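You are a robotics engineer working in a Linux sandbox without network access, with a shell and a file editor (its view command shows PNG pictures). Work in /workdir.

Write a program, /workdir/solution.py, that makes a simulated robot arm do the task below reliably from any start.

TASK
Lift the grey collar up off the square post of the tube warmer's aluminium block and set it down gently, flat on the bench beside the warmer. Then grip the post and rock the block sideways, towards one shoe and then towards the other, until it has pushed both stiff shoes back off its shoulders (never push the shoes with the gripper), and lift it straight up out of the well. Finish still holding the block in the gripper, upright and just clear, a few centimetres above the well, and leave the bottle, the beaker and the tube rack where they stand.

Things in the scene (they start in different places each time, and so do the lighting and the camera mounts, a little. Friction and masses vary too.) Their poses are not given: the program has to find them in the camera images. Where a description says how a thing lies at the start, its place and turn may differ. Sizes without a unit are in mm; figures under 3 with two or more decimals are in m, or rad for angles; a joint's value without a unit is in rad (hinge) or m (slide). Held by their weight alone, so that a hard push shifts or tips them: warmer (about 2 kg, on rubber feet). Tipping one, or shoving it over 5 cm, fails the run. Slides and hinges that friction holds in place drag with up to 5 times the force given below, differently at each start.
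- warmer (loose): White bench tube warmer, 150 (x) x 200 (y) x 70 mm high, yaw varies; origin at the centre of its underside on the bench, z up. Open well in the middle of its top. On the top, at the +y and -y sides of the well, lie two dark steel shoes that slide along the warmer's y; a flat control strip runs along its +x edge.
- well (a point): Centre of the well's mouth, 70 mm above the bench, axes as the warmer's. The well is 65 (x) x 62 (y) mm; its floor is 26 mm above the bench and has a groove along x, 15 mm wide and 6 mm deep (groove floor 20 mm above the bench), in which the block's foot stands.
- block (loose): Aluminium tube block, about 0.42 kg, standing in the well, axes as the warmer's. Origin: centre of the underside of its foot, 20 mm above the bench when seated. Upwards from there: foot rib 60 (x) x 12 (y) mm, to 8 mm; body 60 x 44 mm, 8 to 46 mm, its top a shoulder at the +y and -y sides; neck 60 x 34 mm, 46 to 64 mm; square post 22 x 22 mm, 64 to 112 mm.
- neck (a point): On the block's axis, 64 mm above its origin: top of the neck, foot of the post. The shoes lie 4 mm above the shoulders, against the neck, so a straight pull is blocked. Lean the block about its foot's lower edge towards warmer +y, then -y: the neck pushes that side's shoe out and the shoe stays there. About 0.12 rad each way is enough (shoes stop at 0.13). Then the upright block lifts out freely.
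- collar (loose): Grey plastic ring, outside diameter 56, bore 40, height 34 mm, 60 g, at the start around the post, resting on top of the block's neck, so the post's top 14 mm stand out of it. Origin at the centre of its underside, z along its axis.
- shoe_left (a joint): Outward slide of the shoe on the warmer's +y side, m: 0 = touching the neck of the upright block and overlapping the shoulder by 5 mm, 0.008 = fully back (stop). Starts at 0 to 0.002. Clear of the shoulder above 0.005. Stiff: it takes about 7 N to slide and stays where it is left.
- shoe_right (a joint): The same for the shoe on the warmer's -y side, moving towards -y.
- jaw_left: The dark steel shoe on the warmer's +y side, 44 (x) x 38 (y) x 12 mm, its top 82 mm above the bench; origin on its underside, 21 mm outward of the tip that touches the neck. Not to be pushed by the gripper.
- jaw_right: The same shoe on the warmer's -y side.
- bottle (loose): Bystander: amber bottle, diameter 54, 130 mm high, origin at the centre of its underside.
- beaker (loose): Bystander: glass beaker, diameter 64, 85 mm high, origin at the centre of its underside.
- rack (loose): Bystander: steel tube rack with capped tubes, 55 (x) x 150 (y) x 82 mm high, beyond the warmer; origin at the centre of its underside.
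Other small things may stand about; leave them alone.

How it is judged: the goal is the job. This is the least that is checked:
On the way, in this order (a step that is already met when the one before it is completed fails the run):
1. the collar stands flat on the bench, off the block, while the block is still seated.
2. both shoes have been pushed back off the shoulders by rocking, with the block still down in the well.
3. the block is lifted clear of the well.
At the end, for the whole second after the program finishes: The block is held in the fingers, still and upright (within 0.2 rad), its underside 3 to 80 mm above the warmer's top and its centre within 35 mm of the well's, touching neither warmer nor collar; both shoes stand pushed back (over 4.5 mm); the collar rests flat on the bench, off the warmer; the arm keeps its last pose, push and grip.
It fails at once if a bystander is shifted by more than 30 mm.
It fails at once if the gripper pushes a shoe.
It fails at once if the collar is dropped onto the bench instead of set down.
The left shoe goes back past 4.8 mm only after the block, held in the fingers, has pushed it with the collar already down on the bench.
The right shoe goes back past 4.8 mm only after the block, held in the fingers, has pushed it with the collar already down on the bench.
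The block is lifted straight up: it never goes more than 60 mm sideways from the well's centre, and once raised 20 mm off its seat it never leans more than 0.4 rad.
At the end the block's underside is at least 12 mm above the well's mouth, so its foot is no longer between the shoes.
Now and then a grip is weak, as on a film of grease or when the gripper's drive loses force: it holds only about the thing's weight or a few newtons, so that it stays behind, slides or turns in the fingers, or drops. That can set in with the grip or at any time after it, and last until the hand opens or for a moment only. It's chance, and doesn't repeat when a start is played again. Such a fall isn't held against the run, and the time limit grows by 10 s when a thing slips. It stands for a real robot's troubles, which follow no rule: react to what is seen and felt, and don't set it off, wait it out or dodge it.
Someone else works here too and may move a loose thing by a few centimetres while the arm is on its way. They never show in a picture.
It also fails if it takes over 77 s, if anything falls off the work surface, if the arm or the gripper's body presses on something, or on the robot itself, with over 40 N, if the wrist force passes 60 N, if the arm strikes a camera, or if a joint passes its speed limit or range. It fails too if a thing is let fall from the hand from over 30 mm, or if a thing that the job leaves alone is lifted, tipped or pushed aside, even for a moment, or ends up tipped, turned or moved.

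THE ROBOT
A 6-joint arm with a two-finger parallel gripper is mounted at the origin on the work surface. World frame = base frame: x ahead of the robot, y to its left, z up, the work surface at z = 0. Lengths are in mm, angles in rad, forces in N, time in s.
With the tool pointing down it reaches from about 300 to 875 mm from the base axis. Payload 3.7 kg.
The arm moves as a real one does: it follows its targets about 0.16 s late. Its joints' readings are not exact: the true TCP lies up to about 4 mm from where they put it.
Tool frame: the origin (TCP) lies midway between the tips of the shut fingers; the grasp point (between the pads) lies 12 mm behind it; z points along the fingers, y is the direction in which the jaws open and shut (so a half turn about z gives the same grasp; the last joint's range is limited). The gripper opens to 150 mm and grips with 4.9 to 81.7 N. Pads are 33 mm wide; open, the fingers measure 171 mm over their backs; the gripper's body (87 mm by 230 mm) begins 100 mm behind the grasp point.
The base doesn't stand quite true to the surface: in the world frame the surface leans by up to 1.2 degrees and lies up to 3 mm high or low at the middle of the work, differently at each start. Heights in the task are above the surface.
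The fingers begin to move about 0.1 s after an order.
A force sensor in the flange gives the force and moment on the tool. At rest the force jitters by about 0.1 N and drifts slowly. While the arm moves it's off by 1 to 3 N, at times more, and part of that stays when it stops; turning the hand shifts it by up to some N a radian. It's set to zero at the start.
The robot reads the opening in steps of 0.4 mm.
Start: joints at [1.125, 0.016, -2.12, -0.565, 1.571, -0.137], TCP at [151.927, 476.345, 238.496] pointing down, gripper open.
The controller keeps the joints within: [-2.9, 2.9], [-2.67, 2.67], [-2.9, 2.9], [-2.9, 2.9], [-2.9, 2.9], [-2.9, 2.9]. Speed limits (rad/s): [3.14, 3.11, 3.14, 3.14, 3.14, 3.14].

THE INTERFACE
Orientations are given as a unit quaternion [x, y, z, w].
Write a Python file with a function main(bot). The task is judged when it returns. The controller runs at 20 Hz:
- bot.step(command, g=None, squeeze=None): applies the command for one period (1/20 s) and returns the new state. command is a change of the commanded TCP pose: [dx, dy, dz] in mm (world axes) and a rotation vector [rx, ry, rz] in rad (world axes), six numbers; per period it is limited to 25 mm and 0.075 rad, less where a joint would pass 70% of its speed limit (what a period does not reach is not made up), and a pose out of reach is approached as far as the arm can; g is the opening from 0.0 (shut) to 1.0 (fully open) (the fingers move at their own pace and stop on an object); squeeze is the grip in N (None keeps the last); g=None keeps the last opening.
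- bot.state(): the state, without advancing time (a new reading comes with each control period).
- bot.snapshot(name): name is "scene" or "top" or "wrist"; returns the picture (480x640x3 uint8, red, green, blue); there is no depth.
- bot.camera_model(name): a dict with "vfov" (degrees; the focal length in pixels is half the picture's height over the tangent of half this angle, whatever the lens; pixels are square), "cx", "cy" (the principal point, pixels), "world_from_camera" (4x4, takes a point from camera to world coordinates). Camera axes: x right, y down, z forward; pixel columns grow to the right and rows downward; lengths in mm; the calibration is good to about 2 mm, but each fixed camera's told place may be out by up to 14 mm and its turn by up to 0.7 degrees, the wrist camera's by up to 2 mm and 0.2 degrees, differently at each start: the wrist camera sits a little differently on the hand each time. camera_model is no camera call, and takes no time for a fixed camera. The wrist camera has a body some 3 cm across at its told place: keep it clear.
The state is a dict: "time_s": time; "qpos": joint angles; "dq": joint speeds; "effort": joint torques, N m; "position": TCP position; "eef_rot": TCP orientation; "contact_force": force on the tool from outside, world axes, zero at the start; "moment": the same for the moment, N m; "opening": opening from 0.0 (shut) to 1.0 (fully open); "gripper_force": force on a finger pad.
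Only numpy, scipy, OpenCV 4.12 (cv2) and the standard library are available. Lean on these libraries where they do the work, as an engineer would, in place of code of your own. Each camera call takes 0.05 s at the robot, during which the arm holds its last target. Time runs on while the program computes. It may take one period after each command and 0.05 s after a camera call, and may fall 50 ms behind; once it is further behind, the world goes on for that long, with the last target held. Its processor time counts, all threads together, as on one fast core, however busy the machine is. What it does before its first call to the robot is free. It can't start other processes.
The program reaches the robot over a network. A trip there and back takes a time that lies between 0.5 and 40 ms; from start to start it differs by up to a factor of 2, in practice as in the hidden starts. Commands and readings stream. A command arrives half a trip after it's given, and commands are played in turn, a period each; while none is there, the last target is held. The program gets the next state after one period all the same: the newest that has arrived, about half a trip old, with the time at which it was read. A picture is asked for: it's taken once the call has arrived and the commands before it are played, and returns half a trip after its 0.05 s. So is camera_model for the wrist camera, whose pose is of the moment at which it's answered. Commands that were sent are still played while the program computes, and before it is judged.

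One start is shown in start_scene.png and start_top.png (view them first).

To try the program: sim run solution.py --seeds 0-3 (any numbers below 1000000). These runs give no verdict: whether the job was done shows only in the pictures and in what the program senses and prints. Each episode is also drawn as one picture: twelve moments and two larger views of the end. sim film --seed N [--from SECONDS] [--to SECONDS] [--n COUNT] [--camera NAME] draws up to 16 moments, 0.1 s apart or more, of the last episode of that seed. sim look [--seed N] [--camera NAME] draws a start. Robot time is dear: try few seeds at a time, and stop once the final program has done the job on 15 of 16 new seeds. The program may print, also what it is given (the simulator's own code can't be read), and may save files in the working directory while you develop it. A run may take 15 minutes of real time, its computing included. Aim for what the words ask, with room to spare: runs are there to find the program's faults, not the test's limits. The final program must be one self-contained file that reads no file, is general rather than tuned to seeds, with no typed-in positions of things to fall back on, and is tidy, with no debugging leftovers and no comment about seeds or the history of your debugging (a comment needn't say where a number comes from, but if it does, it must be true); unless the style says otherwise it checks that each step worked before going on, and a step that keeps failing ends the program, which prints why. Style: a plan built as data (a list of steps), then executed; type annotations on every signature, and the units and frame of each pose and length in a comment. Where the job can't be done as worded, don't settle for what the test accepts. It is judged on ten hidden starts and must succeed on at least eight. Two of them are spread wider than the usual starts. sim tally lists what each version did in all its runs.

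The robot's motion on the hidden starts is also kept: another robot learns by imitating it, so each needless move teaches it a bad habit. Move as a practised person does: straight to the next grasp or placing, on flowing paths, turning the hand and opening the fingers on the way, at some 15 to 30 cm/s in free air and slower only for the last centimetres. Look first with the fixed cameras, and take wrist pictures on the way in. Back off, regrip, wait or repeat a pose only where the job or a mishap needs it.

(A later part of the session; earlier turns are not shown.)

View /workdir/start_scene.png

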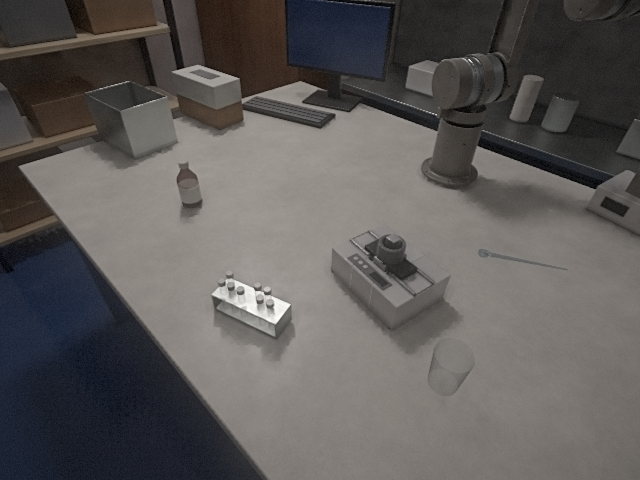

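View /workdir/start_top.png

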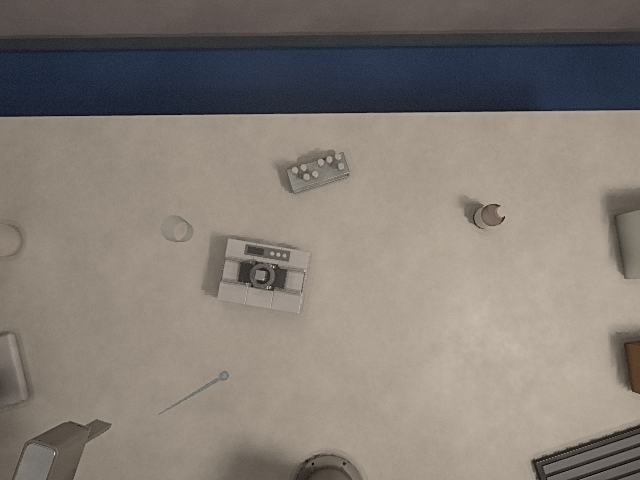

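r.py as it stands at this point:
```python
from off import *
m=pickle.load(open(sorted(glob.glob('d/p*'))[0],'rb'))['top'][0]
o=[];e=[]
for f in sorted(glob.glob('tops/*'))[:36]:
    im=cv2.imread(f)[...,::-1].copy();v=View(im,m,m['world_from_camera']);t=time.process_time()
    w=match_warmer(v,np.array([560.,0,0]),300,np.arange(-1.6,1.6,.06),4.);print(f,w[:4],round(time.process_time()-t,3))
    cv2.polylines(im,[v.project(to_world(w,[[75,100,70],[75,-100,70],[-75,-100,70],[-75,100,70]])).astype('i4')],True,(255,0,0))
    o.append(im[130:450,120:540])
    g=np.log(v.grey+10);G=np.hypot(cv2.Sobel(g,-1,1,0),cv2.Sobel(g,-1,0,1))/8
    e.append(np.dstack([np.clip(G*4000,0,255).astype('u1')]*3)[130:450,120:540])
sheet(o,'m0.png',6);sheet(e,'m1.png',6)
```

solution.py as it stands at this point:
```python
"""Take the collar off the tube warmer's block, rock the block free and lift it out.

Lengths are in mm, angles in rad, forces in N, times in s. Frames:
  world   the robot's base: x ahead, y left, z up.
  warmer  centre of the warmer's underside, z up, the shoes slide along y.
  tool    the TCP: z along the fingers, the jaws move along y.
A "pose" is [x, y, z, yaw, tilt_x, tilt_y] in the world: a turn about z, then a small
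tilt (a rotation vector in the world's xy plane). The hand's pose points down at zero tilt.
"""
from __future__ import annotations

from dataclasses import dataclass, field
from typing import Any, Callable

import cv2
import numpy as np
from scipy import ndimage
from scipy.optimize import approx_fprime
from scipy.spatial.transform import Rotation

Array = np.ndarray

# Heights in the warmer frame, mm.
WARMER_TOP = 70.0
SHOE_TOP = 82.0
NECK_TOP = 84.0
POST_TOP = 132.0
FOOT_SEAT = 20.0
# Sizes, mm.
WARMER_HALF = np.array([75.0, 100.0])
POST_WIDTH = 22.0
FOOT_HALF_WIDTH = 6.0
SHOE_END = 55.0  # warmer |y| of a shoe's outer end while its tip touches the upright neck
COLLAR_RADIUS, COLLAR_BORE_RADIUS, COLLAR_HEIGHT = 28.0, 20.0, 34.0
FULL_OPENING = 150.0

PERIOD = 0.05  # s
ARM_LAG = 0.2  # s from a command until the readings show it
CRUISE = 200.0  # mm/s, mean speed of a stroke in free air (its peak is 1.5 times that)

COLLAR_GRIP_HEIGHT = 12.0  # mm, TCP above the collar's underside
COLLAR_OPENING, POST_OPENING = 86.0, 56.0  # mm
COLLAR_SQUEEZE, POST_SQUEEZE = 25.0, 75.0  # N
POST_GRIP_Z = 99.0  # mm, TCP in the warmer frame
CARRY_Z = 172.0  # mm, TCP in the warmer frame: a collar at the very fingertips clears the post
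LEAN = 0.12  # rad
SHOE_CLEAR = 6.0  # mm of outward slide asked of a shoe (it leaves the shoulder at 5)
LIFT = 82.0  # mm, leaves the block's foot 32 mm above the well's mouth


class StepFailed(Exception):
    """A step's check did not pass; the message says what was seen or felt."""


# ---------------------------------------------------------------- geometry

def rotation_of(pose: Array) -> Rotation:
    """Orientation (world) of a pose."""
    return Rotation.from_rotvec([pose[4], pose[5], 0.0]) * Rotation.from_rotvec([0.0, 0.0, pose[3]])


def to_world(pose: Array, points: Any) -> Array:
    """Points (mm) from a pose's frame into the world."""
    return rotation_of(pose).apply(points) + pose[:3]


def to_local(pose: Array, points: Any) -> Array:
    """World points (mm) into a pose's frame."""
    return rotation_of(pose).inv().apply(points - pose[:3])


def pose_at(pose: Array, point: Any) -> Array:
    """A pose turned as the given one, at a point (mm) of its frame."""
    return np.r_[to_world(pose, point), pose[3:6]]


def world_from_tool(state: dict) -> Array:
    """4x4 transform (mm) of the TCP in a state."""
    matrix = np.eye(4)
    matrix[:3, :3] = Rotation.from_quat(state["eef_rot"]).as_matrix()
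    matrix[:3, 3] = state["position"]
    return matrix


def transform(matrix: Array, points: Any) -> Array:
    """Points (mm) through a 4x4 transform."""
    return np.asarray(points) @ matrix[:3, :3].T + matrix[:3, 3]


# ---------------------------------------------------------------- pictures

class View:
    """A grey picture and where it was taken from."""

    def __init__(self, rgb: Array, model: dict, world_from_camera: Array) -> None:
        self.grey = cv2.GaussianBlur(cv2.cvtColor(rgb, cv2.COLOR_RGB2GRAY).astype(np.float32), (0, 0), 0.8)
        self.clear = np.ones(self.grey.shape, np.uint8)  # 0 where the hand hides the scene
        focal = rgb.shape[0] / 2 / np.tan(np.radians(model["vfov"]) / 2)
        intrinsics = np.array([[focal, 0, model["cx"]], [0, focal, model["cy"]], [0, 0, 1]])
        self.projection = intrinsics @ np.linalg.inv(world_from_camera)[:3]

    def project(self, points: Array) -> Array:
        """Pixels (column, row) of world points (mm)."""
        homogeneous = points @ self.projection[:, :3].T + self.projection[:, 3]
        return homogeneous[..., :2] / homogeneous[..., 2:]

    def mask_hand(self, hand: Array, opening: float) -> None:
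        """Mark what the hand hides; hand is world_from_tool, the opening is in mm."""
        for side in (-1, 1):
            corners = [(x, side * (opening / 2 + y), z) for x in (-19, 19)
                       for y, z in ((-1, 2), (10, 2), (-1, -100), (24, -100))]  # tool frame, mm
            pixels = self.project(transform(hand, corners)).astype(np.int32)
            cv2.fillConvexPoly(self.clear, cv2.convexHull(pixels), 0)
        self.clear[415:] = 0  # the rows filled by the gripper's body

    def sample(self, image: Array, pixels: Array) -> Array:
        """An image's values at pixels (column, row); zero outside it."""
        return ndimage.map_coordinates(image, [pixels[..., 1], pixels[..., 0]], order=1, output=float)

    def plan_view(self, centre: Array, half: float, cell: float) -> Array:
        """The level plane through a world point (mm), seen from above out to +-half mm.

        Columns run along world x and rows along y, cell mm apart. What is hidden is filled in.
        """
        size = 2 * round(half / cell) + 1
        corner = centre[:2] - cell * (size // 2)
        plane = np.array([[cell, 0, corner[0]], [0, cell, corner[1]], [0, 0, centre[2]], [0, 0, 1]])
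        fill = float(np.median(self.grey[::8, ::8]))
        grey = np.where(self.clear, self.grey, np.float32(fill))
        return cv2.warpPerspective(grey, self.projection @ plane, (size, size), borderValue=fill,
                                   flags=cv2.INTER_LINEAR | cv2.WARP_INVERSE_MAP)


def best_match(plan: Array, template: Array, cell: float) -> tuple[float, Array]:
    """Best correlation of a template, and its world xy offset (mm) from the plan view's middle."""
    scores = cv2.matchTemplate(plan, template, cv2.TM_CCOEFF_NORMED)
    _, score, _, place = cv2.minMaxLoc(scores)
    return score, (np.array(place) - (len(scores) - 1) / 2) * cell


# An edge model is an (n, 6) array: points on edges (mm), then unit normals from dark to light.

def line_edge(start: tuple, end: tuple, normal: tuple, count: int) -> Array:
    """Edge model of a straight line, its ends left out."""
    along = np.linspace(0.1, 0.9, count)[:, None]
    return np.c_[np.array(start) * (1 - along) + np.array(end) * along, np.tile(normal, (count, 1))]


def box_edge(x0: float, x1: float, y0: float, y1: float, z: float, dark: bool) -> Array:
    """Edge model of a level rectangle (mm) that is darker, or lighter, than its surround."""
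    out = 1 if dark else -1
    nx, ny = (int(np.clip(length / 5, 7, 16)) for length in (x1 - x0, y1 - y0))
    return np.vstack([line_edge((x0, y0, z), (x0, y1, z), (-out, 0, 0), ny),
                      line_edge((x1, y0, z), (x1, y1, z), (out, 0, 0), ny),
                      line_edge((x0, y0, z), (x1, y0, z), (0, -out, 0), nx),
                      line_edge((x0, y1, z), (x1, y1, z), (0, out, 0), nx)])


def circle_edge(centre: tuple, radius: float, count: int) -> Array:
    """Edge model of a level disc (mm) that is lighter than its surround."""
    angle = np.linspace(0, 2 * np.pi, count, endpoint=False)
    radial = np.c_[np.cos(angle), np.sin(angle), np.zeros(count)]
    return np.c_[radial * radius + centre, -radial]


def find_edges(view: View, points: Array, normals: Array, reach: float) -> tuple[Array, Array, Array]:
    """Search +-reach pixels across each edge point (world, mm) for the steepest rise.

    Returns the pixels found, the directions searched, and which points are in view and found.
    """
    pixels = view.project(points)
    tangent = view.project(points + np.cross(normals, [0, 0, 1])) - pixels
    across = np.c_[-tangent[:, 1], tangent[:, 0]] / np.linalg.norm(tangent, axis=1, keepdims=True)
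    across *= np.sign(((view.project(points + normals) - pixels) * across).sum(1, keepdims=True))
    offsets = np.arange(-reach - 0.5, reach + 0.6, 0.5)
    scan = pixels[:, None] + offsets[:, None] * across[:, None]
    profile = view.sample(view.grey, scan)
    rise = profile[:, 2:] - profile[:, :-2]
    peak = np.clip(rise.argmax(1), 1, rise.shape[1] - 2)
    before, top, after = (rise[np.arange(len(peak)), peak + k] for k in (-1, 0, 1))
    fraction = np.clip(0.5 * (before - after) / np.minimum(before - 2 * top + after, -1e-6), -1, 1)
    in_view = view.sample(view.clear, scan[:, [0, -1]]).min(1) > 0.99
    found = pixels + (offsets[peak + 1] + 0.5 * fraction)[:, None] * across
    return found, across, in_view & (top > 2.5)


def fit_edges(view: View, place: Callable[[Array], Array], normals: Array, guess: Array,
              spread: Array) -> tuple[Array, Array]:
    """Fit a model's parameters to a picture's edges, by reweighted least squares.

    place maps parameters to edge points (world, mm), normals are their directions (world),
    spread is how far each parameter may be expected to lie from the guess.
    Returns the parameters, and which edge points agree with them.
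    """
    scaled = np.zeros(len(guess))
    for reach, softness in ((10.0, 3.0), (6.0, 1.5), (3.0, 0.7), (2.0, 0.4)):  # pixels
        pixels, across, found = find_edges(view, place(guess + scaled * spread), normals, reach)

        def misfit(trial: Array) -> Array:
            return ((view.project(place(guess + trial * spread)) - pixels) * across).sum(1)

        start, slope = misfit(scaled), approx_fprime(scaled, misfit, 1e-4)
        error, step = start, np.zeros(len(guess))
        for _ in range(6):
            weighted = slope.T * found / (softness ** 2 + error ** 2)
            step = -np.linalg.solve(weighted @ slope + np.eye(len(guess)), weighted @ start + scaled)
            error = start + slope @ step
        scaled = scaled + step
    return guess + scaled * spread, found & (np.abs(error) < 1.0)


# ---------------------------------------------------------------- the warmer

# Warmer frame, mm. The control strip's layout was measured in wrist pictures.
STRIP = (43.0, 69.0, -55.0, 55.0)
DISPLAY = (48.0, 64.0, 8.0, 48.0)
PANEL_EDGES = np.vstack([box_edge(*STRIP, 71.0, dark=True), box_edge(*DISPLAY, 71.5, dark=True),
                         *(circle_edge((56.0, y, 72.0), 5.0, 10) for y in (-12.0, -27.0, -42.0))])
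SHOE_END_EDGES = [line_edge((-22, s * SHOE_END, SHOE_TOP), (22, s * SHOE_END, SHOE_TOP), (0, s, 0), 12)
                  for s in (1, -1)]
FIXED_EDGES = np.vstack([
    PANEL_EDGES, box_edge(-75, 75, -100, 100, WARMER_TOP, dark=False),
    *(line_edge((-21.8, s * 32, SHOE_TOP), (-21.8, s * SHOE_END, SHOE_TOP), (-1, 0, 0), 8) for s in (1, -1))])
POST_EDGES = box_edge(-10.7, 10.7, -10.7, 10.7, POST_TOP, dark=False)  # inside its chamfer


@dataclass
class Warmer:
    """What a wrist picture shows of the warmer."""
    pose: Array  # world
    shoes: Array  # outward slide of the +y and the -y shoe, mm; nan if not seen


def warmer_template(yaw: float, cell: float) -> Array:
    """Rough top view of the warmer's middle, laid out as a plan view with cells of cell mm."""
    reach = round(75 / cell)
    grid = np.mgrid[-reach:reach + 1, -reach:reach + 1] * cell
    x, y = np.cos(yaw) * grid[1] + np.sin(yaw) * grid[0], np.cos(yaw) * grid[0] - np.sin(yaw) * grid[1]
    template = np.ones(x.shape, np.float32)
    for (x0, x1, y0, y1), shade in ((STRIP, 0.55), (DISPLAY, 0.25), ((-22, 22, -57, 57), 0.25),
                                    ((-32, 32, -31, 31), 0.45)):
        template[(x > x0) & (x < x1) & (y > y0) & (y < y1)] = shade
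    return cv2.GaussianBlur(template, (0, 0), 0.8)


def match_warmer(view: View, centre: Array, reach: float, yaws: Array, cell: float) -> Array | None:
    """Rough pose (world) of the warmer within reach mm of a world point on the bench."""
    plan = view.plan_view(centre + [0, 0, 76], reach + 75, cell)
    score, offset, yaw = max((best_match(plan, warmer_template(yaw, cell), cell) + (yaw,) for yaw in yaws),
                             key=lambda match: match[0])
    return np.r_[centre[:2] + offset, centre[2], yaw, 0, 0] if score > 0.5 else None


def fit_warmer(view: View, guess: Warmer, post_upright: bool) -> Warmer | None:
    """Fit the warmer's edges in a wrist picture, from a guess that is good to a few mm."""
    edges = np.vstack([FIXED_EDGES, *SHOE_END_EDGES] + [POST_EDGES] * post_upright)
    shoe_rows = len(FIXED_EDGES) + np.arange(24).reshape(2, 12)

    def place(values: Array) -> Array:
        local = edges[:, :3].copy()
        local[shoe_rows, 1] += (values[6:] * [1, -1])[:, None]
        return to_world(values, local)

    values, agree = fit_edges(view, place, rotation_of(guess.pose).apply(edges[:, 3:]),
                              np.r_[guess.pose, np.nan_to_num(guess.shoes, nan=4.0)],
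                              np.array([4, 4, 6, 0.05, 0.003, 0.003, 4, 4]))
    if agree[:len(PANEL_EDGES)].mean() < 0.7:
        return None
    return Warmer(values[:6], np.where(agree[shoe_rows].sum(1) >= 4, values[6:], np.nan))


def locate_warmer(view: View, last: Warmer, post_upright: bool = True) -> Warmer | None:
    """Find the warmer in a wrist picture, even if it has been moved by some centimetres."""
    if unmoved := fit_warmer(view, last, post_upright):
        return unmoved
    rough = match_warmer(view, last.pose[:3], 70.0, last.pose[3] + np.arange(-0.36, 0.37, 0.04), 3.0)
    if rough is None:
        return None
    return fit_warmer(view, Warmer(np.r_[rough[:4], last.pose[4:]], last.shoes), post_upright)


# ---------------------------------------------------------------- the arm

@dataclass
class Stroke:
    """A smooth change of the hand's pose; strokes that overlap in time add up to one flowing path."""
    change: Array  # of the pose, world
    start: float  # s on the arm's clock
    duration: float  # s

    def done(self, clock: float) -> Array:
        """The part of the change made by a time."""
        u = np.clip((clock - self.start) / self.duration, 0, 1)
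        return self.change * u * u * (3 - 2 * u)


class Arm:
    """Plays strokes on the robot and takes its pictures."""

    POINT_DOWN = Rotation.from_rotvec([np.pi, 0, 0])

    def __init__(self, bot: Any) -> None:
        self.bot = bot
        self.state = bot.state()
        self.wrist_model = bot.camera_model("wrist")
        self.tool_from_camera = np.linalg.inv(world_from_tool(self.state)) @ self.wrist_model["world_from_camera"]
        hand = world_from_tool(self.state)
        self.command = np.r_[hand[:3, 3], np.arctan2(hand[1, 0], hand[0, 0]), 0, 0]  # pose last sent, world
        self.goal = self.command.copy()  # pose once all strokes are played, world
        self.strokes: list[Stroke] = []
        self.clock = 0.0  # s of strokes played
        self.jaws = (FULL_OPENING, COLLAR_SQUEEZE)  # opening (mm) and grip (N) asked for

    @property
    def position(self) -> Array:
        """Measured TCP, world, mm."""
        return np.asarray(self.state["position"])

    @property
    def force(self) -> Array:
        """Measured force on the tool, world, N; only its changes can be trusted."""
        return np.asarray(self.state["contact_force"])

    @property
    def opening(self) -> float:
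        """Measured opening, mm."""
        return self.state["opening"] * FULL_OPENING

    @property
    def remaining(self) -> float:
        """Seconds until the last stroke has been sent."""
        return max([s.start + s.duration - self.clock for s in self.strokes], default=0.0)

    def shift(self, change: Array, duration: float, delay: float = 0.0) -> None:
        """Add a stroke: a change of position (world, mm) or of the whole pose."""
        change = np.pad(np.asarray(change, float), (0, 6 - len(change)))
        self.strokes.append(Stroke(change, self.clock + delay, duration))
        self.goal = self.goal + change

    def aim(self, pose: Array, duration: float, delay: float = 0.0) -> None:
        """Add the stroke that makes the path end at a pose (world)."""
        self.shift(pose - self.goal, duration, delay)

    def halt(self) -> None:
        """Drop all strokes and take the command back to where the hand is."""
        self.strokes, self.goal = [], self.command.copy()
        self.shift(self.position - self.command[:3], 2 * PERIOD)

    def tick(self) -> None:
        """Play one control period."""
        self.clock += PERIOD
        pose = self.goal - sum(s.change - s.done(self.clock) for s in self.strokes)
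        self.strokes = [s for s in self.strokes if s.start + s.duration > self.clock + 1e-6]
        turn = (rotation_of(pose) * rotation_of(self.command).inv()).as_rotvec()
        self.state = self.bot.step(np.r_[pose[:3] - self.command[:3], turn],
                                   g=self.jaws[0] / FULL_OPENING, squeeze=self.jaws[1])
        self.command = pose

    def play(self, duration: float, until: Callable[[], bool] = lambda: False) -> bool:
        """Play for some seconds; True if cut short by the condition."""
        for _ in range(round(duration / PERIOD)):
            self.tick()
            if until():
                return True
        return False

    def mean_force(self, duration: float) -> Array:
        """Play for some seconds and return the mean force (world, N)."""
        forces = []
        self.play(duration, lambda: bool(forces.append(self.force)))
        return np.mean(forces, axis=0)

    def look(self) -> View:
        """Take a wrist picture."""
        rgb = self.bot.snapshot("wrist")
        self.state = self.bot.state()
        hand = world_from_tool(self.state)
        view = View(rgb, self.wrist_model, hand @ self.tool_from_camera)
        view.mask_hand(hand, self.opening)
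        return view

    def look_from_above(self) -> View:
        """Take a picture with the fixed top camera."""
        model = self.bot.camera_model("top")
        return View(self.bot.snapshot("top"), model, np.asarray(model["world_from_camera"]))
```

```bash
cd /workdir; cp solution.py v0.py; cat > solution.py <<'E'
"""Take the collar off the tube warmer's block, rock the block free and lift it out.

Lengths are in mm, angles in rad, forces in N, times in s. Frames:
  world   the robot's base: x ahead, y left, z up.
  warmer  centre of the warmer's underside, z up, the shoes slide along y.
  hand    the TCP, z up along the fingers, the jaws move along y, the camera is on the +x side.
A "pose" is [x, y, z, yaw, tilt_x, tilt_y] in the world: a turn about z, then a small
tilt (a rotation vector in the world's xy plane).
"""

from dataclasses import dataclass, field
from typing import Any, Callable

import cv2
import numpy as np
from scipy import ndimage
from scipy.optimize import approx_fprime
from scipy.spatial import KDTree
from scipy.spatial.transform import Rotation

Array = np.ndarray

# Heights in the warmer frame, mm.
FOOT_SEAT = 20.0
WARMER_TOP = 70.0
SHOE_TOP = 82.0
NECK_TOP = 84.0
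POST_TOP = 132.0
# Sizes, mm.
WARMER_HALF = np.array([75.0, 100.0])
POST_WIDTH = 22.0
COLLAR_RADIUS, BORE_RADIUS, COLLAR_HEIGHT = 28.0, 20.0, 34.0
FULL_OPENING = 150.0
GRIPPER_HALF_LENGTH = 115.0  # its body, along hand y

PERIOD = 0.05  # s
ARM_LAG = 0.2  # s from a command until the readings show it
CRUISE = 200.0  # mm/s, mean speed of a long stroke (its peak is 1.5 times that)
BENCH_REACH = (390.0, 800.0)  # mm from the base axis at which the hand works freely at bench height
BUMP = 10.0  # N of unexpected force that stops a move

COLLAR_GRIP_HEIGHT = 12.0  # mm, TCP above the collar's underside
POST_GRIP_HEIGHT = 15.0  # mm, TCP above the neck's top
COLLAR_OPENING, POST_OPENING = 84.0, 56.0  # mm
COLLAR_SQUEEZE, POST_SQUEEZE = 25.0, 75.0  # N
# TCP heights in the warmer frame, mm.
HOVER_Z = 162.0  # the empty fingers clear the post
CARRY_Z = 172.0  # even a collar that has slid to the fingertips clears the post
SEARCH_Z = 230.0  # the wrist camera sees the warmer and the bench around it

LEAN, MAX_LEAN = 0.12, 0.16  # rad
ARM_GIVE = 1.5  # mm by which the arm yields sideways while the block pushes a shoe
SEATING = 1.0  # mm, pressing down while rocking keeps the block seated and the warmer in place
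SHOE_CLEAR, SHOE_AIM = 6.0, 7.2  # mm of outward slide: enough (5 clears the shoulder), and aimed for
FINAL_GAP = 32.0  # mm, the block's foot above the well's mouth at the end


class StepFailed(Exception):
    """A step's check did not pass; the message says what was seen or felt."""


# ---------------------------------------------------------------- geometry

def rotation_of(pose: Array) -> Rotation:
    """Orientation (world) of a pose."""
    return Rotation.from_rotvec([pose[4], pose[5], 0.0]) * Rotation.from_rotvec([0.0, 0.0, pose[3]])


def to_world(pose: Array, points: Any) -> Array:
    """Points (mm) from a pose's frame into the world."""
    return rotation_of(pose).apply(points) + pose[:3]


def to_local(pose: Array, points: Array) -> Array:
    """World points (mm) into a pose's frame."""
    return rotation_of(pose).inv().apply(points - pose[:3])


def pose_at(pose: Array, point: Any) -> Array:
    """A pose turned as the given one, at a point (mm) of its frame."""
    return np.r_[to_world(pose, point), pose[3:]]


def hand_pose(state: dict) -> Array:
    """Pose of the hand frame (world) in one of the robot's states."""
    hand = Rotation.from_quat(state["eef_rot"]) * Rotation.from_rotvec([np.pi, 0, 0])
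    tilt = Rotation.align_vectors(hand.apply([0, 0, 1]), [0, 0, 1])[0]
    return np.r_[state["position"], (tilt.inv() * hand).as_rotvec()[2], tilt.as_rotvec()[:2]]


def matrix_of(pose: Array) -> Array:
    """4x4 transform (mm) from a pose's frame into the world."""
    return np.vstack([np.c_[rotation_of(pose).as_matrix(), pose[:3]], [0, 0, 0, 1]])


# ---------------------------------------------------------------- pictures

class View:
    """A grey picture and where it was taken from."""

    def __init__(self, rgb: Array, model: dict, world_from_camera: Array) -> None:
        grey = cv2.cvtColor(rgb, cv2.COLOR_RGB2GRAY).astype(np.float32)
        self.grey = cv2.GaussianBlur(grey, (0, 0), 0.8)
        self.clear = np.ones(grey.shape, np.uint8)  # 0 where the hand hides the scene
        self.eye, self.axis = world_from_camera[:3, 3], world_from_camera[:3, 2]  # world, mm and unit
        focal = len(grey) / 2 / np.tan(np.radians(model["vfov"]) / 2)
        intrinsics = np.array([[focal, 0, model["cx"]], [0, focal, model["cy"]], [0, 0, 1]])
        self.projection = intrinsics @ np.linalg.inv(world_from_camera)[:3]

    def project(self, points: Array) -> Array:
        """Pixels (column, row) of world points (mm)."""
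        homogeneous = points @ self.projection[:, :3].T + self.projection[:, 3]
        return homogeneous[..., :2] / homogeneous[..., 2:]

    def middle(self, height: float) -> Array:
        """The point at a height (world, mm) that the camera looks at."""
        return self.eye + self.axis * (height - self.eye[2]) / self.axis[2]

    def plan_view(self, image: Array, centre: Array, half: float, cell: float, fill: float) -> Array:
        """One of this view's images, laid on the level plane through a world point, out to +-half mm.

        Columns run along world x and rows along y, cell mm apart. What is hidden is set to fill.
        """
        size = 2 * round(half / cell) + 1
        corner = centre[:2] - cell * (size // 2)
        plane = np.array([[cell, 0, corner[0]], [0, cell, corner[1]], [0, 0, centre[2]], [0, 0, 1]])
        return cv2.warpPerspective(np.where(self.clear, image, np.float32(fill)), self.projection @ plane,
                                   (size, size), flags=cv2.INTER_LINEAR | cv2.WARP_INVERSE_MAP, borderValue=fill)


class WristView(View):
    """A wrist picture, with the hand's pose (world) at that moment and the hand masked out."""

    def __init__(self, rgb: Array, model: dict, hand: Array, hand_from_camera: Array, opening: float) -> None:
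        super().__init__(rgb, model, matrix_of(hand) @ hand_from_camera)
        self.hand = hand
        for side in (-1, 1):
            finger = [(x, side * (opening / 2 + y), z) for x in (-17, 17)
                      for y, z in ((-1, 0), (10, 0), (-1, 100), (20, 100))]  # hand frame, mm
            outline = self.project(to_world(hand, finger)).astype(np.int32)
            cv2.fillConvexPoly(self.clear, cv2.convexHull(outline), 0)
        self.clear[420:] = 0  # the rows filled by the gripper's body


def peak_of(scores: Array, cell: float) -> tuple[float, Array]:
    """Best score in a plan view, and its world xy offset (mm) from the middle."""
    _, score, _, place = cv2.minMaxLoc(scores)
    return score, (np.array(place) - (len(scores) - 1) / 2) * cell


# An edge model is an (n, 6) array: points on level edges (mm), then unit normals from dark to light.

def line_edge(start: tuple, end: tuple, normal: tuple) -> Array:
    """Edge model of a straight line (mm), its ends left out."""
    count = int(np.clip(np.linalg.norm(np.subtract(end, start)) / 5, 7, 16))
    along = np.linspace(0.1, 0.9, count)[:, None]
    return np.c_[np.array(start) * (1 - along) + np.array(end) * along, np.tile(normal, (count, 1))]


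def box_edge(x0: float, x1: float, y0: float, y1: float, z: float, dark: bool) -> Array:
    """Edge model of a rectangle (mm) that is darker, or lighter, than its surround."""
    out = 1 if dark else -1
    return np.vstack([line_edge((x0, y0, z), (x0, y1, z), (-out, 0, 0)),
                      line_edge((x1, y0, z), (x1, y1, z), (out, 0, 0)),
                      line_edge((x0, y0, z), (x1, y0, z), (0, -out, 0)),
                      line_edge((x0, y1, z), (x1, y1, z), (0, out, 0))])


def circle_edge(centre: tuple, radius: float, count: int, dark: bool) -> Array:
    """Edge model of a disc (mm) that is darker, or lighter, than its surround."""
    angle = np.linspace(0, 2 * np.pi, count, endpoint=False)
    radial = np.c_[np.cos(angle), np.sin(angle), np.zeros(count)]
    return np.c_[radial * radius + centre, radial if dark else -radial]


def find_edges(view: View, points: Array, normals: Array, reach: float,
               signed: bool) -> tuple[Array, Array, Array, Array]:
    """Search +-reach pixels across each edge point (world, mm) for the steepest step.

    Returns the pixels found, the directions searched, which points are in view and which have a step.
    """
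    pixels = view.project(points)
    tangent = view.project(points + np.cross(normals, [0, 0, 1])) - pixels
    across = np.c_[-tangent[:, 1], tangent[:, 0]] / np.linalg.norm(tangent, axis=1, keepdims=True)
    across *= np.sign(((view.project(points + normals) - pixels) * across).sum(1, keepdims=True))
    offsets = np.arange(-reach - 0.5, reach + 0.6, 0.5)
    scan = (pixels[:, None] + offsets[:, None] * across[:, None]).T[::-1]
    profile = ndimage.map_coordinates(view.grey, scan, order=1).T
    in_view = ndimage.map_coordinates(view.clear, scan, order=0).all(0)
    rise = profile[:, 2:] - profile[:, :-2]
    rise = rise if signed else np.abs(rise)
    peak = np.clip(rise.argmax(1), 1, rise.shape[1] - 2)
    before, top, after = (rise[np.arange(len(peak)), peak + k] for k in (-1, 0, 1))
    fraction = np.clip(0.5 * (before - after) / np.minimum(before - 2 * top + after, -1e-6), -1, 1)
    found = pixels + (offsets[peak + 1] + 0.5 * fraction)[:, None] * across
    return found, across, in_view, in_view & (top > 2.5)


def fit_edges(view: View, edges: Array, guess: Array, spread: Any, signed: bool = True,
              tolerance: float = 1.0) -> tuple[Array, Array]:
    """Fit the pose (world) of an edge model to a picture, by reweighted least squares.

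    spread is how far each of the pose's six values may be expected to lie from the guess.
    Returns the pose, and for each edge point 1 if it agrees to within the tolerance (pixels),
    0 if it does not and nan if it is hidden.
    """
    def misfit(trial: Array) -> Array:
        return ((view.project(to_world(guess + trial * spread, edges[:, :3])) - pixels) * across).sum(1)

    change = np.zeros(6)  # of the pose, in units of the spread
    normals = rotation_of(guess).apply(edges[:, 3:])
    for reach, softness in ((9.0, 3.0), (6.0, 1.5), (3.0, 0.7), (2.0 + tolerance, 0.4 * tolerance)):  # pixels
        points = to_world(guess + change * spread, edges[:, :3])
        pixels, across, in_view, found = find_edges(view, points, normals, reach, signed)
        start, slope = misfit(change), approx_fprime(change, misfit, 1e-4)
        error = start
        for _ in range(6):
            weighted = slope.T * found / (softness ** 2 + error ** 2)
            step = -np.linalg.solve(weighted @ slope + np.eye(6), weighted @ start + change)
            error = start + slope @ step
        change = change + step
    return guess + change * spread, np.where(in_view, found & (np.abs(error) < tolerance), np.nan)


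def agreement(votes: Array) -> float:
    """Share of a fit's edge points that agree; up to a third of them may be hidden at no cost."""
    return float(np.nansum(votes) / max(np.isfinite(votes).sum(), len(votes) * 2 / 3))


# ---------------------------------------------------------------- finding things

# Warmer frame, mm. The control strip's layout and the chamfers were measured in wrist pictures.
STRIP = (43.0, 69.0, -55.0, 55.0)
DISPLAY = (48.0, 64.0, 8.0, 48.0)
PANEL_EDGES = np.vstack([box_edge(*STRIP, 71.0, dark=True), box_edge(*DISPLAY, 71.5, dark=True),
                         *(circle_edge((56.0, y, 72.0), 5.0, 10, dark=False) for y in (-12.0, -27.0, -42.0))])
WARMER_EDGES = np.vstack([
    PANEL_EDGES, box_edge(-75, 75, -100, 100, WARMER_TOP, dark=False),
    box_edge(-10.7, 10.7, -10.7, 10.7, POST_TOP, dark=False),
    *(line_edge((-21.8, s * 32, SHOE_TOP), (-21.8, s * 55, SHOE_TOP), (-1, 0, 0)) for s in (1, -1))])
# The two tube holes on the camera's side of the post, mm from the centre of the neck's top.
NECK_EDGES = np.vstack([circle_edge((22.5, y, 0.0), 5.0, 16, dark=True) for y in (-8.5, 8.5)])


def warmer_template(yaw: float, cell: float) -> Array:
    """Rough top view of the warmer's middle, laid out as a plan view with cells of cell mm."""
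    reach = round(75 / cell)
    rows, columns = np.mgrid[-reach:reach + 1, -reach:reach + 1] * cell
    x, y = np.cos(yaw) * columns + np.sin(yaw) * rows, np.cos(yaw) * rows - np.sin(yaw) * columns
    template = np.ones(x.shape, np.float32)
    shoes, well = (-22, 22, -57, 57), (-32, 32, -31, 31)  # warmer frame, mm
    for (x0, x1, y0, y1), shade in ((STRIP, 0.55), (DISPLAY, 0.25), (shoes, 0.25), (well, 0.45)):
        template[(x > x0) & (x < x1) & (y > y0) & (y < y1)] = shade
    return cv2.GaussianBlur(template, (0, 0), 0.8)


def match_warmer(view: View, centre: Array, reach: float, yaws: Array, cell: float) -> Array | None:
    """Rough pose (world) of the warmer within reach mm of a world point on the bench."""
    plan = view.plan_view(view.grey, centre + [0, 0, (WARMER_TOP + SHOE_TOP) / 2], reach + 75, cell,
                          float(np.median(view.grey[::8, ::8])))
    matches = [(*peak_of(cv2.matchTemplate(plan, warmer_template(yaw, cell), cv2.TM_CCOEFF_NORMED), cell), yaw)
               for yaw in yaws]
    score, offset, yaw = max(matches, key=lambda match: match[0])
    return np.r_[centre[:2] + offset, centre[2], yaw, 0, 0] if score > 0.5 else None


def locate_warmer(view: View, last: Array) -> Array | None:
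    """Pose (world) of the warmer in a wrist picture, even if it has been moved from its last pose."""
    def fit(guess: Array) -> Array | None:
        pose, votes = fit_edges(view, WARMER_EDGES, guess, [4, 4, 6, 0.05, 0.003, 0.003])
        return pose if agreement(votes[:len(PANEL_EDGES)]) > 0.7 else None

    if (unmoved := fit(last)) is not None:
        return unmoved
    rough = match_warmer(view, last[:3], 90.0, last[3] + np.arange(-0.4, 0.41, 0.04), 3.0)
    return None if rough is None else fit(np.r_[rough[:4], last[4:]])


def locate_neck(view: View, guesses: list[Array], spread: tuple) -> Array | None:
    """Centre of the neck's top (world, mm), from guessed poses (world) and an xyz spread (mm)."""
    fits = [fit_edges(view, NECK_EDGES, guess, [*spread, 0.02, 0, 0]) for guess in guesses]
    pose, votes = max(fits, key=lambda fit: agreement(fit[1]))
    return pose[:3] if agreement(votes) > 0.6 else None


def locate_collar(view: View, guesses: list[Array], reach: float, cell: float = 1.0) -> Array | None:
    """Centre of an upright collar's top (world, mm) within reach mm sideways of one of the guessed points.

    Its rims may be lighter or darker than what lies behind them, so only edge directions count.
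    """
    size = round(COLLAR_RADIUS / cell) + 2
    rows, columns = np.mgrid[-size:size + 1, -size:size + 1] * cell
    radius, angle = np.hypot(rows, columns), np.arctan2(rows, columns)
    rims = sum(np.exp(-((radius - r) / cell) ** 2) for r in (COLLAR_RADIUS, BORE_RADIUS))
    template = np.dstack([rims * np.cos(2 * angle), rims * np.sin(2 * angle)]).astype(np.float32)
    candidates = []
    for guess in guesses:
        plan = view.plan_view(view.grey, guess, reach + size * cell, cell, np.nan)
        gradient = np.nan_to_num(cv2.Sobel(plan, -1, 1, 0) + 1j * cv2.Sobel(plan, -1, 0, 1))
        direction = gradient ** 2 / (np.abs(gradient) ** 2 + 30.0 ** 2)
        field_ = np.dstack([direction.real, direction.imag]).astype(np.float32)
        score, offset = peak_of(cv2.matchTemplate(field_, template, cv2.TM_CCORR), cell)
        candidates.append((score, guess + [*offset, 0]))
    top = max(candidates, key=lambda candidate: candidate[0])[1]
    edges = np.vstack([circle_edge((0, 0, 0), r, 40, dark=True) for r in (COLLAR_RADIUS, BORE_RADIUS)])
    pose, votes = fit_edges(view, edges, np.r_[top, 0, 0, 0], [2, 2, 4, 0, 0, 0], signed=False, tolerance=2.0)
    return pose[:3] if agreement(votes) > 0.6 else None


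def find_clutter(view: View, warmer: Array) -> Array:
    """World points (mm) on the outlines of whatever stands on the bench around the warmer."""
    half, cell = 450.0, 3.0  # mm
    light = np.log(view.grey + 10)
    contrast = np.hypot(cv2.Sobel(light, -1, 1, 0), cv2.Sobel(light, -1, 0, 1)) / 8
    outlines = view.plan_view(contrast, warmer[:3], half, cell, 0.0) > 0.025
    labels, _ = ndimage.label(outlines, np.ones((3, 3)))
    rows, columns = np.nonzero(outlines & (np.bincount(labels.ravel())[labels] > 12))
    points = warmer[:3] + np.c_[columns * cell - half, rows * cell - half, np.zeros(len(rows))]
    warmer_and_shadow = (np.abs(to_local(warmer, points)[:, :2]) < WARMER_HALF + 75).all(1)
    return points[~warmer_and_shadow]


def choose_spot(warmer: Array, clutter: Array) -> Array:
    """Where to put the collar (warmer frame, mm): near, in easy reach, with room for the gripper."""
    near_side = [(-WARMER_HALF[0] - 62, y, 0) for y in (0, -40, 40, -80, 80)]
    ends = [(x, side * (WARMER_HALF[1] + 75), 0) for side in (-1, 1) for x in (0, -40, 40, -80, 80)]
    spots = [spot for spot in np.array(near_side + ends)
             if BENCH_REACH[0] < np.linalg.norm(to_world(warmer, spot)[:2]) < BENCH_REACH[1]]
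    if not spots:
        raise StepFailed("no place beside the warmer is within reach")
    tree = KDTree(clutter)
    gripper = np.outer(np.linspace(-1, 1, 9), [0, GRIPPER_HALF_LENGTH, 0])  # its centre line, hand frame

    def merit(spot: Array) -> float:
        room = tree.query(to_world(warmer, spot + gripper))[0].min()
        return min(room, 110.0) - 0.2 * np.linalg.norm(spot)

    return max(spots, key=merit)


# ---------------------------------------------------------------- the arm

@dataclass
class Stroke:
    """A smooth change of the hand's pose; strokes that overlap in time add up to one flowing path."""
    change: Array  # of the pose, world
    start: float  # s on the arm's clock
    duration: float  # s

    def left(self, clock: float) -> Array:
        """The part of the change still to be made at a time."""
        u = np.clip((clock - self.start) / self.duration, 0, 1)
        return self.change * (1 - u * u * (3 - 2 * u))


def stroke_time(distance: float) -> float:
    """Seconds for a stroke of some mm in free air."""
    return max(abs(distance) / CRUISE, np.sqrt(abs(distance) / 170.0), 2 * PERIOD)


class Arm:
    """Plays strokes on the robot and takes its pictures."""

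    def __init__(self, bot: Any) -> None:
        self.bot = bot
        self.state = bot.state()
        self.command = hand_pose(self.state)  # the pose last sent, world
        self.goal = self.command.copy()  # the pose once all strokes are played, world
        self.strokes: list[Stroke] = []
        self.clock = 0.0  # s of strokes played
        self.jaws = (FULL_OPENING, COLLAR_SQUEEZE)  # the opening (mm) and grip (N) asked for
        self.wrist_model = bot.camera_model("wrist")
        self.hand_from_camera = np.linalg.inv(matrix_of(self.command)) @ self.wrist_model["world_from_camera"]

    @property
    def position(self) -> Array:
        """Measured TCP, world, mm."""
        return np.asarray(self.state["position"])

    @property
    def force(self) -> Array:
        """Measured force on the hand, world, N; only its changes can be trusted."""
        return np.asarray(self.state["contact_force"])

    @property
    def opening(self) -> float:
        """Measured opening, mm."""
        return self.state["opening"] * FULL_OPENING

    @property
    def remaining(self) -> float:
        """Seconds until the last stroke has been sent."""
        return max([s.start + s.duration - self.clock for s in self.strokes], default=0.0)

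    def shift(self, change: Any, duration: float, delay: float = 0.0) -> None:
        """Add a stroke: a change of position (world, mm) or of the whole pose."""
        change = np.pad(np.asarray(change, float), (0, 6 - len(change)))
        self.strokes.append(Stroke(change, self.clock + delay, duration))
        self.goal = self.goal + change

    def aim(self, pose: Array, duration: float, delay: float = 0.0) -> None:
        """Add the stroke that makes the path end at a pose (world)."""
        self.shift(pose - self.goal, duration, delay)

    def rise_to(self, height: float) -> None:
        """Add the stroke that makes the path end no lower than a height (world, mm)."""
        if (rise := height - self.goal[2]) > 0:
            self.shift([0, 0, rise], stroke_time(rise))

    def halt(self) -> None:
        """Drop all strokes and take the command back to where the hand is."""
        self.strokes, self.goal = [], self.command.copy()
        self.shift(self.position - self.command[:3], 2 * PERIOD)

    def tick(self) -> None:
        """Play one control period."""
        self.clock += PERIOD
        pose = self.goal - sum(stroke.left(self.clock) for stroke in self.strokes)
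        self.strokes = [s for s in self.strokes if s.start + s.duration > self.clock + 1e-6]
        turn = (rotation_of(pose) * rotation_of(self.command).inv()).as_rotvec()
        self.state = self.bot.step(np.r_[pose[:3] - self.command[:3], turn],
                                   g=self.jaws[0] / FULL_OPENING, squeeze=self.jaws[1])
        self.command = pose

    def play(self, duration: float, until: Callable[[], bool] = lambda: False) -> bool:
        """Play for some seconds; True if cut short by the condition."""
        for _ in range(round(duration / PERIOD)):
            if until():
                return True
            self.tick()
        return until()

    def play_guarded(self, duration: float, limit: float = BUMP) -> None:
        """Play for some seconds, but halt and fail if the upward force changes by a limit (N)."""
        before = self.force[2]
        if self.play(duration, lambda: abs(self.force[2] - before) > limit):
            self.halt()
            raise StepFailed("the hand met something")

    def holds(self, width: float) -> bool:
        """Whether the fingers are shut on something of a width (mm)."""
        return abs(self.opening - width) < 3.0 and self.state["gripper_force"] > 0.5 * self.jaws[1]

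    def grip(self, width: float, squeeze: float) -> None:
        """Shut the fingers with a force (N) on something of a width (mm)."""
        self.jaws = (0.0, squeeze)
        if not self.play(0.8, lambda: self.holds(width)):
            raise StepFailed(f"no firm grip: {self.opening:.0f} mm, {self.state['gripper_force']:.0f} N")

    def release(self, opening: float) -> None:
        """Open the fingers to some mm, and wait until they are well on their way."""
        self.jaws = (opening, self.jaws[1])
        self.play(1.0, lambda: self.opening > opening - 20.0)

    def look(self) -> WristView:
        """Take a wrist picture; the path is led a little so that the call does not stall it."""
        self.clock += PERIOD / 2
        self.tick()
        before = self.state
        rgb = self.bot.snapshot("wrist")
        self.state = self.bot.state()
        self.clock += PERIOD / 2
        # The picture is one period older than the state that follows it.
        share = 1 - PERIOD / max(self.state["time_s"] - before["time_s"], PERIOD)
        hand = hand_pose(before) * (1 - share) + hand_pose(self.state) * share
        return WristView(rgb, self.wrist_model, hand, self.hand_from_camera, self.opening)

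    def look_from_above(self) -> View:
        """Take a picture with the fixed top camera."""
        model = self.bot.camera_model("top")
        return View(self.bot.snapshot("top"), model, np.asarray(model["world_from_camera"]))
E
cat > off.py <<'E'
import pickle,glob,numpy as np,cv2,time
from solution import *
np.set_printoptions(precision=2,suppress=True,linewidth=200)
def load(f):
    L=pickle.load(open(f,'rb'));V=[]
    s0=L[0][1];wm=[l[2] for l in L if l[0]=='model' and l[1]=='wrist'][0];tc=np.linalg.inv(matrix_of(hand_pose(s0)))@wm['world_from_camera']
    tm=[l[2] for l in L if l[0]=='model' and l[1]=='top'][0];top=View([l[2] for l in L if l[0]=='snap' and l[1]=='top'][0],tm,tm['world_from_camera'])
    for i,l in enumerate(L):
        if l[0]=='snap' and l[1]=='wrist':
            s=L[i+1][1];b=[x[1] for x in L[:i] if x[0] in('step','state')][-1];sh=1-.05/max(s['time_s']-b['time_s'],.05)
            v=WristView(l[2],wm,hand_pose(b)*(1-sh)+hand_pose(s)*sh,tc,s['opening']*150);v.rgb=l[2];v.s=s;v.i=i;V.append(v)
    return L,top,V
def sheet(ims,name,n=4):
    ims=list(ims)
    while len(ims)%n: ims.append(ims[0]*0)
    cv2.imwrite(name,np.vstack([np.hstack(ims[i:i+n]) for i in range(0,len(ims),n)])[...,::-1])
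E
cat > r.py <<'E'
from off import *
import solution as S
F=sorted(glob.glob('d/r*'))
for f in F:
  L,top,V=load(f)
  w=match_warmer(top,top.middle(0),360,np.arange(-1.6,1.6,.06),4.);print(w,choose_spot(w,find_clutter(top,w)))
  for k,v in enumerate(V):
    t=time.process_time();n=locate_warmer(v,w)
    print(k,v.hand[:3],n if n is None else (n[:3],n[3:]*100),round(time.process_time()-t,3))
    if n is not None:w=n
    if k in(1,2,3,4):
        t=time.process_time()
        G=[to_world(w,[0,0,118])] if k==1 else [np.r_[v.hand[:2],w[2]+34]] if k==4 else [to_world(v.hand,[0,0,z]) for z in range(2,30,5)]
        c=locate_collar(v,G,20);print('    collar',c if c is None else (to_local(w,c),to_local(v.hand,c)),round(time.process_time()-t,3))
    if k>=5:
        g=pose_at(w,[0,0,84]) if k<8 else pose_at(v.hand,nk)
        for y in(-8.5,8.5) if k in (5,6) else ():
          for r in (4.5,5,5.5):
            p,vo=fit_edges(v,circle_edge((22.5,y,0),r,16,True),g,[3,3,0,0,0,0]);print('      ',r,to_local(w,p[:3]),round(agreement(vo),2),end='')
          print()
        c=locate_neck(v,[g],(3,3,.5) if k<8 else(.5,3,8));print('    neck',c if c is None else (to_local(w,c),to_local(v.hand,c)))
        if k==7: nk=to_local(v.hand,c if c is not None else g[:3])
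E
OMP_NUM_THREADS=1 python3 r.py
```

```text
[440.21 -42.07   0.     0.08   0.     0.  ] [   0. -175.    0.]
0 [401.42  25.06 231.77] (array([438.21, -32.05,  -3.38]), array([ 6.27,  0.51, -1.16])) 0.037
1 [440.66 -41.19 160.06] (array([438.66, -32.23,  -3.5 ]), array([ 6.45,  0.79, -1.05])) 0.011
    collar (array([  0.64,  -2.02, 113.57]), array([ -2.62,   5.74, -50.04])) 0.013
2 [441.6  -41.49  92.78] (array([438.67, -32.21,  -4.3 ]), array([ 6.58,  1.41, -0.84])) 0.013
    collar (array([ -0.27,  -6.63, 113.93]), array([-3.51,  1.37, 16.76])) 0.031
3 [440.33 -41.45 157.48] (array([438.64, -31.81,  -3.48]), array([ 6.42,  1.45, -0.97])) 0.013
    collar (array([  0.93,  -6.3 , 181.04]), array([-1.9 ,  1.07, 19.98])) 0.039
4 [334.79 -49.27  69.16] None 0.046
    collar (array([-112.21,   -4.69,   26.37]), array([ -6.09,   4.33, -47.92])) 0.017
5 [444.32 -43.94 165.33] (array([438.68, -31.73,  -3.88]), array([ 6.3 ,  1.34, -1.17])) 0.013
       4.5 [ 0.24  0.45 83.99] 0.38       5 [ 0.3  -0.43 84.  ] 0.62       5.5 [-0.09 -0.43 84.01] 1.0
       4.5 [ 0.27 -0.19 84.  ] 0.44       5 [-0.29  0.46 84.  ] 0.88       5.5 [-0.06  0.59 83.99] 1.0
    neck (array([-0.06,  0.11, 84.25]), array([ -3.63,   9.67, -85.35]))
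6 [455.9  -43.93 104.31] (array([438.71, -32.3 ,  -4.  ]), array([ 6.38,  0.97, -1.01])) 0.015
       4.5 [-0.03  0.56 84.  ] 0.44       5 [ 0.06 -0.02 84.  ] 0.56       5.5 [-0.06 -0.49 84.01] 1.0
       4.5 [ 0.67 -0.09 83.99] 0.5       5 [-0.29  0.3  84.  ] 0.62       5.5 [-0.08  0.5  84.  ] 1.0
    neck None
7 [457.81 -40.92 104.95] (array([438.73, -32.59,  -4.16]), array([ 6.5 ,  1.15, -1.01])) 0.014
    neck (array([ 0.52, -4.27, 84.14]), array([-18.6 ,   3.26, -25.41]))
8 [457.61 -32.23 105.09] (array([438.97, -32.28,  -4.12]), array([ 6.37,  1.31, -1.18])) 0.013
    neck (array([ 1.03,  1.49, 85.16]), array([-18.29,   3.41, -24.12]))
9 [457.56 -32.26 105.05] (array([439.05, -32.35,  -4.18]), array([ 6.32,  1.19, -1.34])) 0.013
    neck (array([ 1.01,  1.42, 85.06]), array([-18.31,   3.43, -24.24]))
10 [459.24 -50.44 105.18] (array([439.1 , -36.16,  -4.09]), array([ 6.62,  1.01, -1.33])) 0.012
    neck (array([ 1.74, -8.68, 86.21]), array([-18.41,   2.34, -23.96]))
11 [457.66 -43.45 104.92] (array([439.32, -35.78,  -4.04]), array([ 6.34,  1.09, -1.36])) 0.013
    neck (array([ 0.37, -4.44, 85.42]), array([-18.32,   2.61, -23.98]))
12 [469.55 -46.12 122.31] None 0.027
    neck (array([ 12.3 ,  -7.62, 101.73]), array([-18.31,   2.74, -24.93]))
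[618.56 112.17   0.    -0.34   0.     0.  ] [   0. -175.    0.]
0 [560.18 158.1  231.25] (array([630.28, 108.41,   2.  ]), array([-33.6 ,  -0.16,   0.74])) 0.056
1 [620.25 112.99 164.41] (array([630.44, 108.18,   2.39]), array([-33.72,   0.07,   0.95])) 0.022
    collar (array([  2.17,   0.43, 114.52]), array([ 14.34,  -0.48, -47.56])) 0.024
2 [620.57 112.52  97.25] (array([630.41, 107.84,   1.62]), array([-33.69,  -0.1 ,   1.19])) 0.022
    collar (array([  2.24,   2.18, 115.78]), array([14.35,  1.63, 20.1 ])) 0.05
3 [620.04 112.48 162.58] (array([630.24, 108.23,   2.14]), array([-33.58,   0.28,   1.24])) 0.016
    collar (array([  0.4 ,   2.04, 179.22]), array([13.71,  1.74, 18.74])) 0.042
4 [493.19 157.95  66.46] None 0.05
    collar (array([-130.93,    4.07,   30.06]), array([ 15.31,   2.45, -32.57])) 0.022
5 [614.07 115.85 167.13] (array([630.31, 108.47,   2.6 ]), array([-33.56,   0.56,   1.08])) 0.022
       4.5 [ 0.48  0.55 84.  ] 0.44       5 [ 0.15 -0.16 84.  ] 0.88       5.5 [ 0.05 -0.37 84.  ] 1.0
       4.5 [ 0.51 -0.13 84.01] 0.44       5 [ 0.16  0.56 84.  ] 1.0       5.5 [ 0.05  0.68 84.  ] 1.0
    neck (array([ 0.12,  0.41, 84.27]), array([ 18.62,  -1.4 , -80.33]))
6 [619.99 112.62 100.03] (array([630.62, 108.22,   2.13]), array([-33.66,   0.47,   0.81])) 0.021
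       4.5 [-0.17  0.62 84.  ] 0.38       5 [ 0.24 -0.86 84.  ] 0.5       5.5 [ 0.12 -0.41 84.  ] 1.0
       4.5 [ 0.51 -0.21 84.01] 0.38       5 [ 0.39  0.71 84.  ] 0.56       5.5 [ 0.06  0.57 84.  ] 1.0
    neck None
7 [620.48 112.06 100.1 ] (array([630.62, 108.07,   1.99]), array([-33.61,   0.33,   0.83])) 0.021
    neck None
8 [623.93 118.6  100.1 ] (array([630.49, 107.85,   2.11]), array([-33.72,   0.17,   0.86])) 0.017
    neck (array([ 2.69,  7.32, 91.32]), array([13.23,  0.35, -6.74]))
9 [623.9  118.6  100.07] (array([630.48, 107.83,   2.14]), array([-33.73,   0.14,   0.87])) 0.015
    neck (array([ 2.69,  7.28, 91.25]), array([13.23,  0.34, -6.75]))
10 [618.63 104.26 100.17] (array([630.62, 107.85,   2.39]), array([-33.62,  -0.2 ,   1.03])) 0.015
    neck (array([ 3.29, -7.89, 96.18]), array([14.3 , -0.19, -1.62]))
11 [620.57 112.39 100.05] (array([630.52, 107.56,   1.99]), array([-33.41,  -0.32,   0.88])) 0.016
    neck (array([ 2.11,  0.81, 93.74]), array([13.78,  0.13, -4.37]))
12 [620.17 112.53 181.59] (array([630.21, 107.75,   2.6 ]), array([-33.56,  -0.6 ,   1.13])) 0.015
    neck (array([  1.2 ,  -0.36, 174.58]), array([13.77,  0.14, -4.42]))
[466.89  46.8    0.    -0.34   0.     0.  ] [ 80. 175.   0.]
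0 [414.51 112.32 231.49] (array([454.87,  42.3 ,  -2.17]), array([-33.75,   0.47,  -0.54])) 0.047
1 [458.52  32.54 158.83] (array([455.4 ,  43.54,  -2.21]), array([-32.93,   0.63,  -1.03])) 0.015
    collar (array([ -1.58,   1.01, 116.2 ]), array([ -9.18,   8.62, -44.95])) 0.017
2 [459.21  32.1   91.33] (array([455.65,  44.47,  -1.99]), array([-33.19,   1.57,  -1.27])) 0.016
    collar (array([ -0.55,  -7.37, 115.46]), array([-8.86,  0.86, 21.92])) 0.04
3 [457.73  31.72 155.5 ] (array([455.62,  44.77,  -1.82]), array([-33.16,   1.9 ,  -1.54])) 0.02
    collar (array([ -0.64,  -6.44, 180.33]), array([-8.55,  0.91, 22.75])) 0.043
4 [334.24  82.65  55.02] None 0.028
    collar (array([-135.28,   -2.24,   33.09]), array([ -8.01,   0.32, -25.09])) 0.017
5 [452.19  35.34 156.77] (array([456.25,  44.41,  -1.39]), array([-33.19,   1.76,  -1.71])) 0.016
       4.5 [-1.82  0.75 84.  ] 0.5       5 [-2.52  0.8  84.01] 1.0       5.5 [-2.53  0.99 84.  ] 0.88
       4.5 [-1.89  1.42 83.99] 0.44       5 [-2.4   1.83 83.98] 1.0       5.5 [-2.51  1.97 83.98] 1.0
    neck (array([-2.41,  1.44, 84.28]), array([ -1.99,   8.85, -73.98]))
6 [460.04  32.48  92.75] (array([456.08,  44.81,  -1.56]), array([-33.32,   2.14,  -1.78])) 0.019
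       4.5 [-1.9   0.36 84.01] 0.38       5 [-2.46  0.72 84.01] 0.81       5.5 [-2.45  1.01 84.  ] 0.88
       4.5 [-1.51  1.68 83.97] 0.31       5 [-2.01  1.96 83.97] 0.5       5.5 [-2.45  2.07 83.97] 1.0
    neck None
7 [461.26  33.69  93.13] (array([454.71,  42.68,  -1.45]), array([-33.54,   2.26,  -1.67])) 0.019
    neck (array([-2.28, -2.17, 84.25]), array([-12.12,   1.35, -10.54]))
8 [464.57  40.37  93.27] (array([454.67,  42.71,  -1.12]), array([-33.64,   2.42,  -1.73])) 0.019
    neck (array([-0.86,  4.18, 85.61]), array([-11.68,   1.28,  -8.67]))
9 [464.53  40.37  93.26] (array([454.64,  42.68,  -1.18]), array([-33.62,   2.38,  -1.74])) 0.018
    neck (array([-0.86,  4.2 , 85.56]), array([-11.67,   1.31,  -8.76]))
10 [458.35  25.55  93.19] (array([453.9 ,  41.31,  -1.83]), array([-33.69,   2.44,  -1.67])) 0.015
    neck (array([-1.09, -8.54, 88.55]), array([-11.22,   1.1 ,  -7.04]))
11 [461.69  32.    92.95] (array([453.86,  41.1 ,  -1.46]), array([-33.85,   2.4 ,  -1.71])) 0.015
    neck (array([-0.29, -2.  , 87.07]), array([-11.41,   1.11,  -7.49]))
12 [461.74  32.59  92.96] (array([453.79,  41.13,  -1.39]), array([-33.89,   2.39,  -1.63])) 0.016
    neck (array([-0.56, -1.47, 86.47]), array([-11.51,   1.11,  -8.06]))
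```

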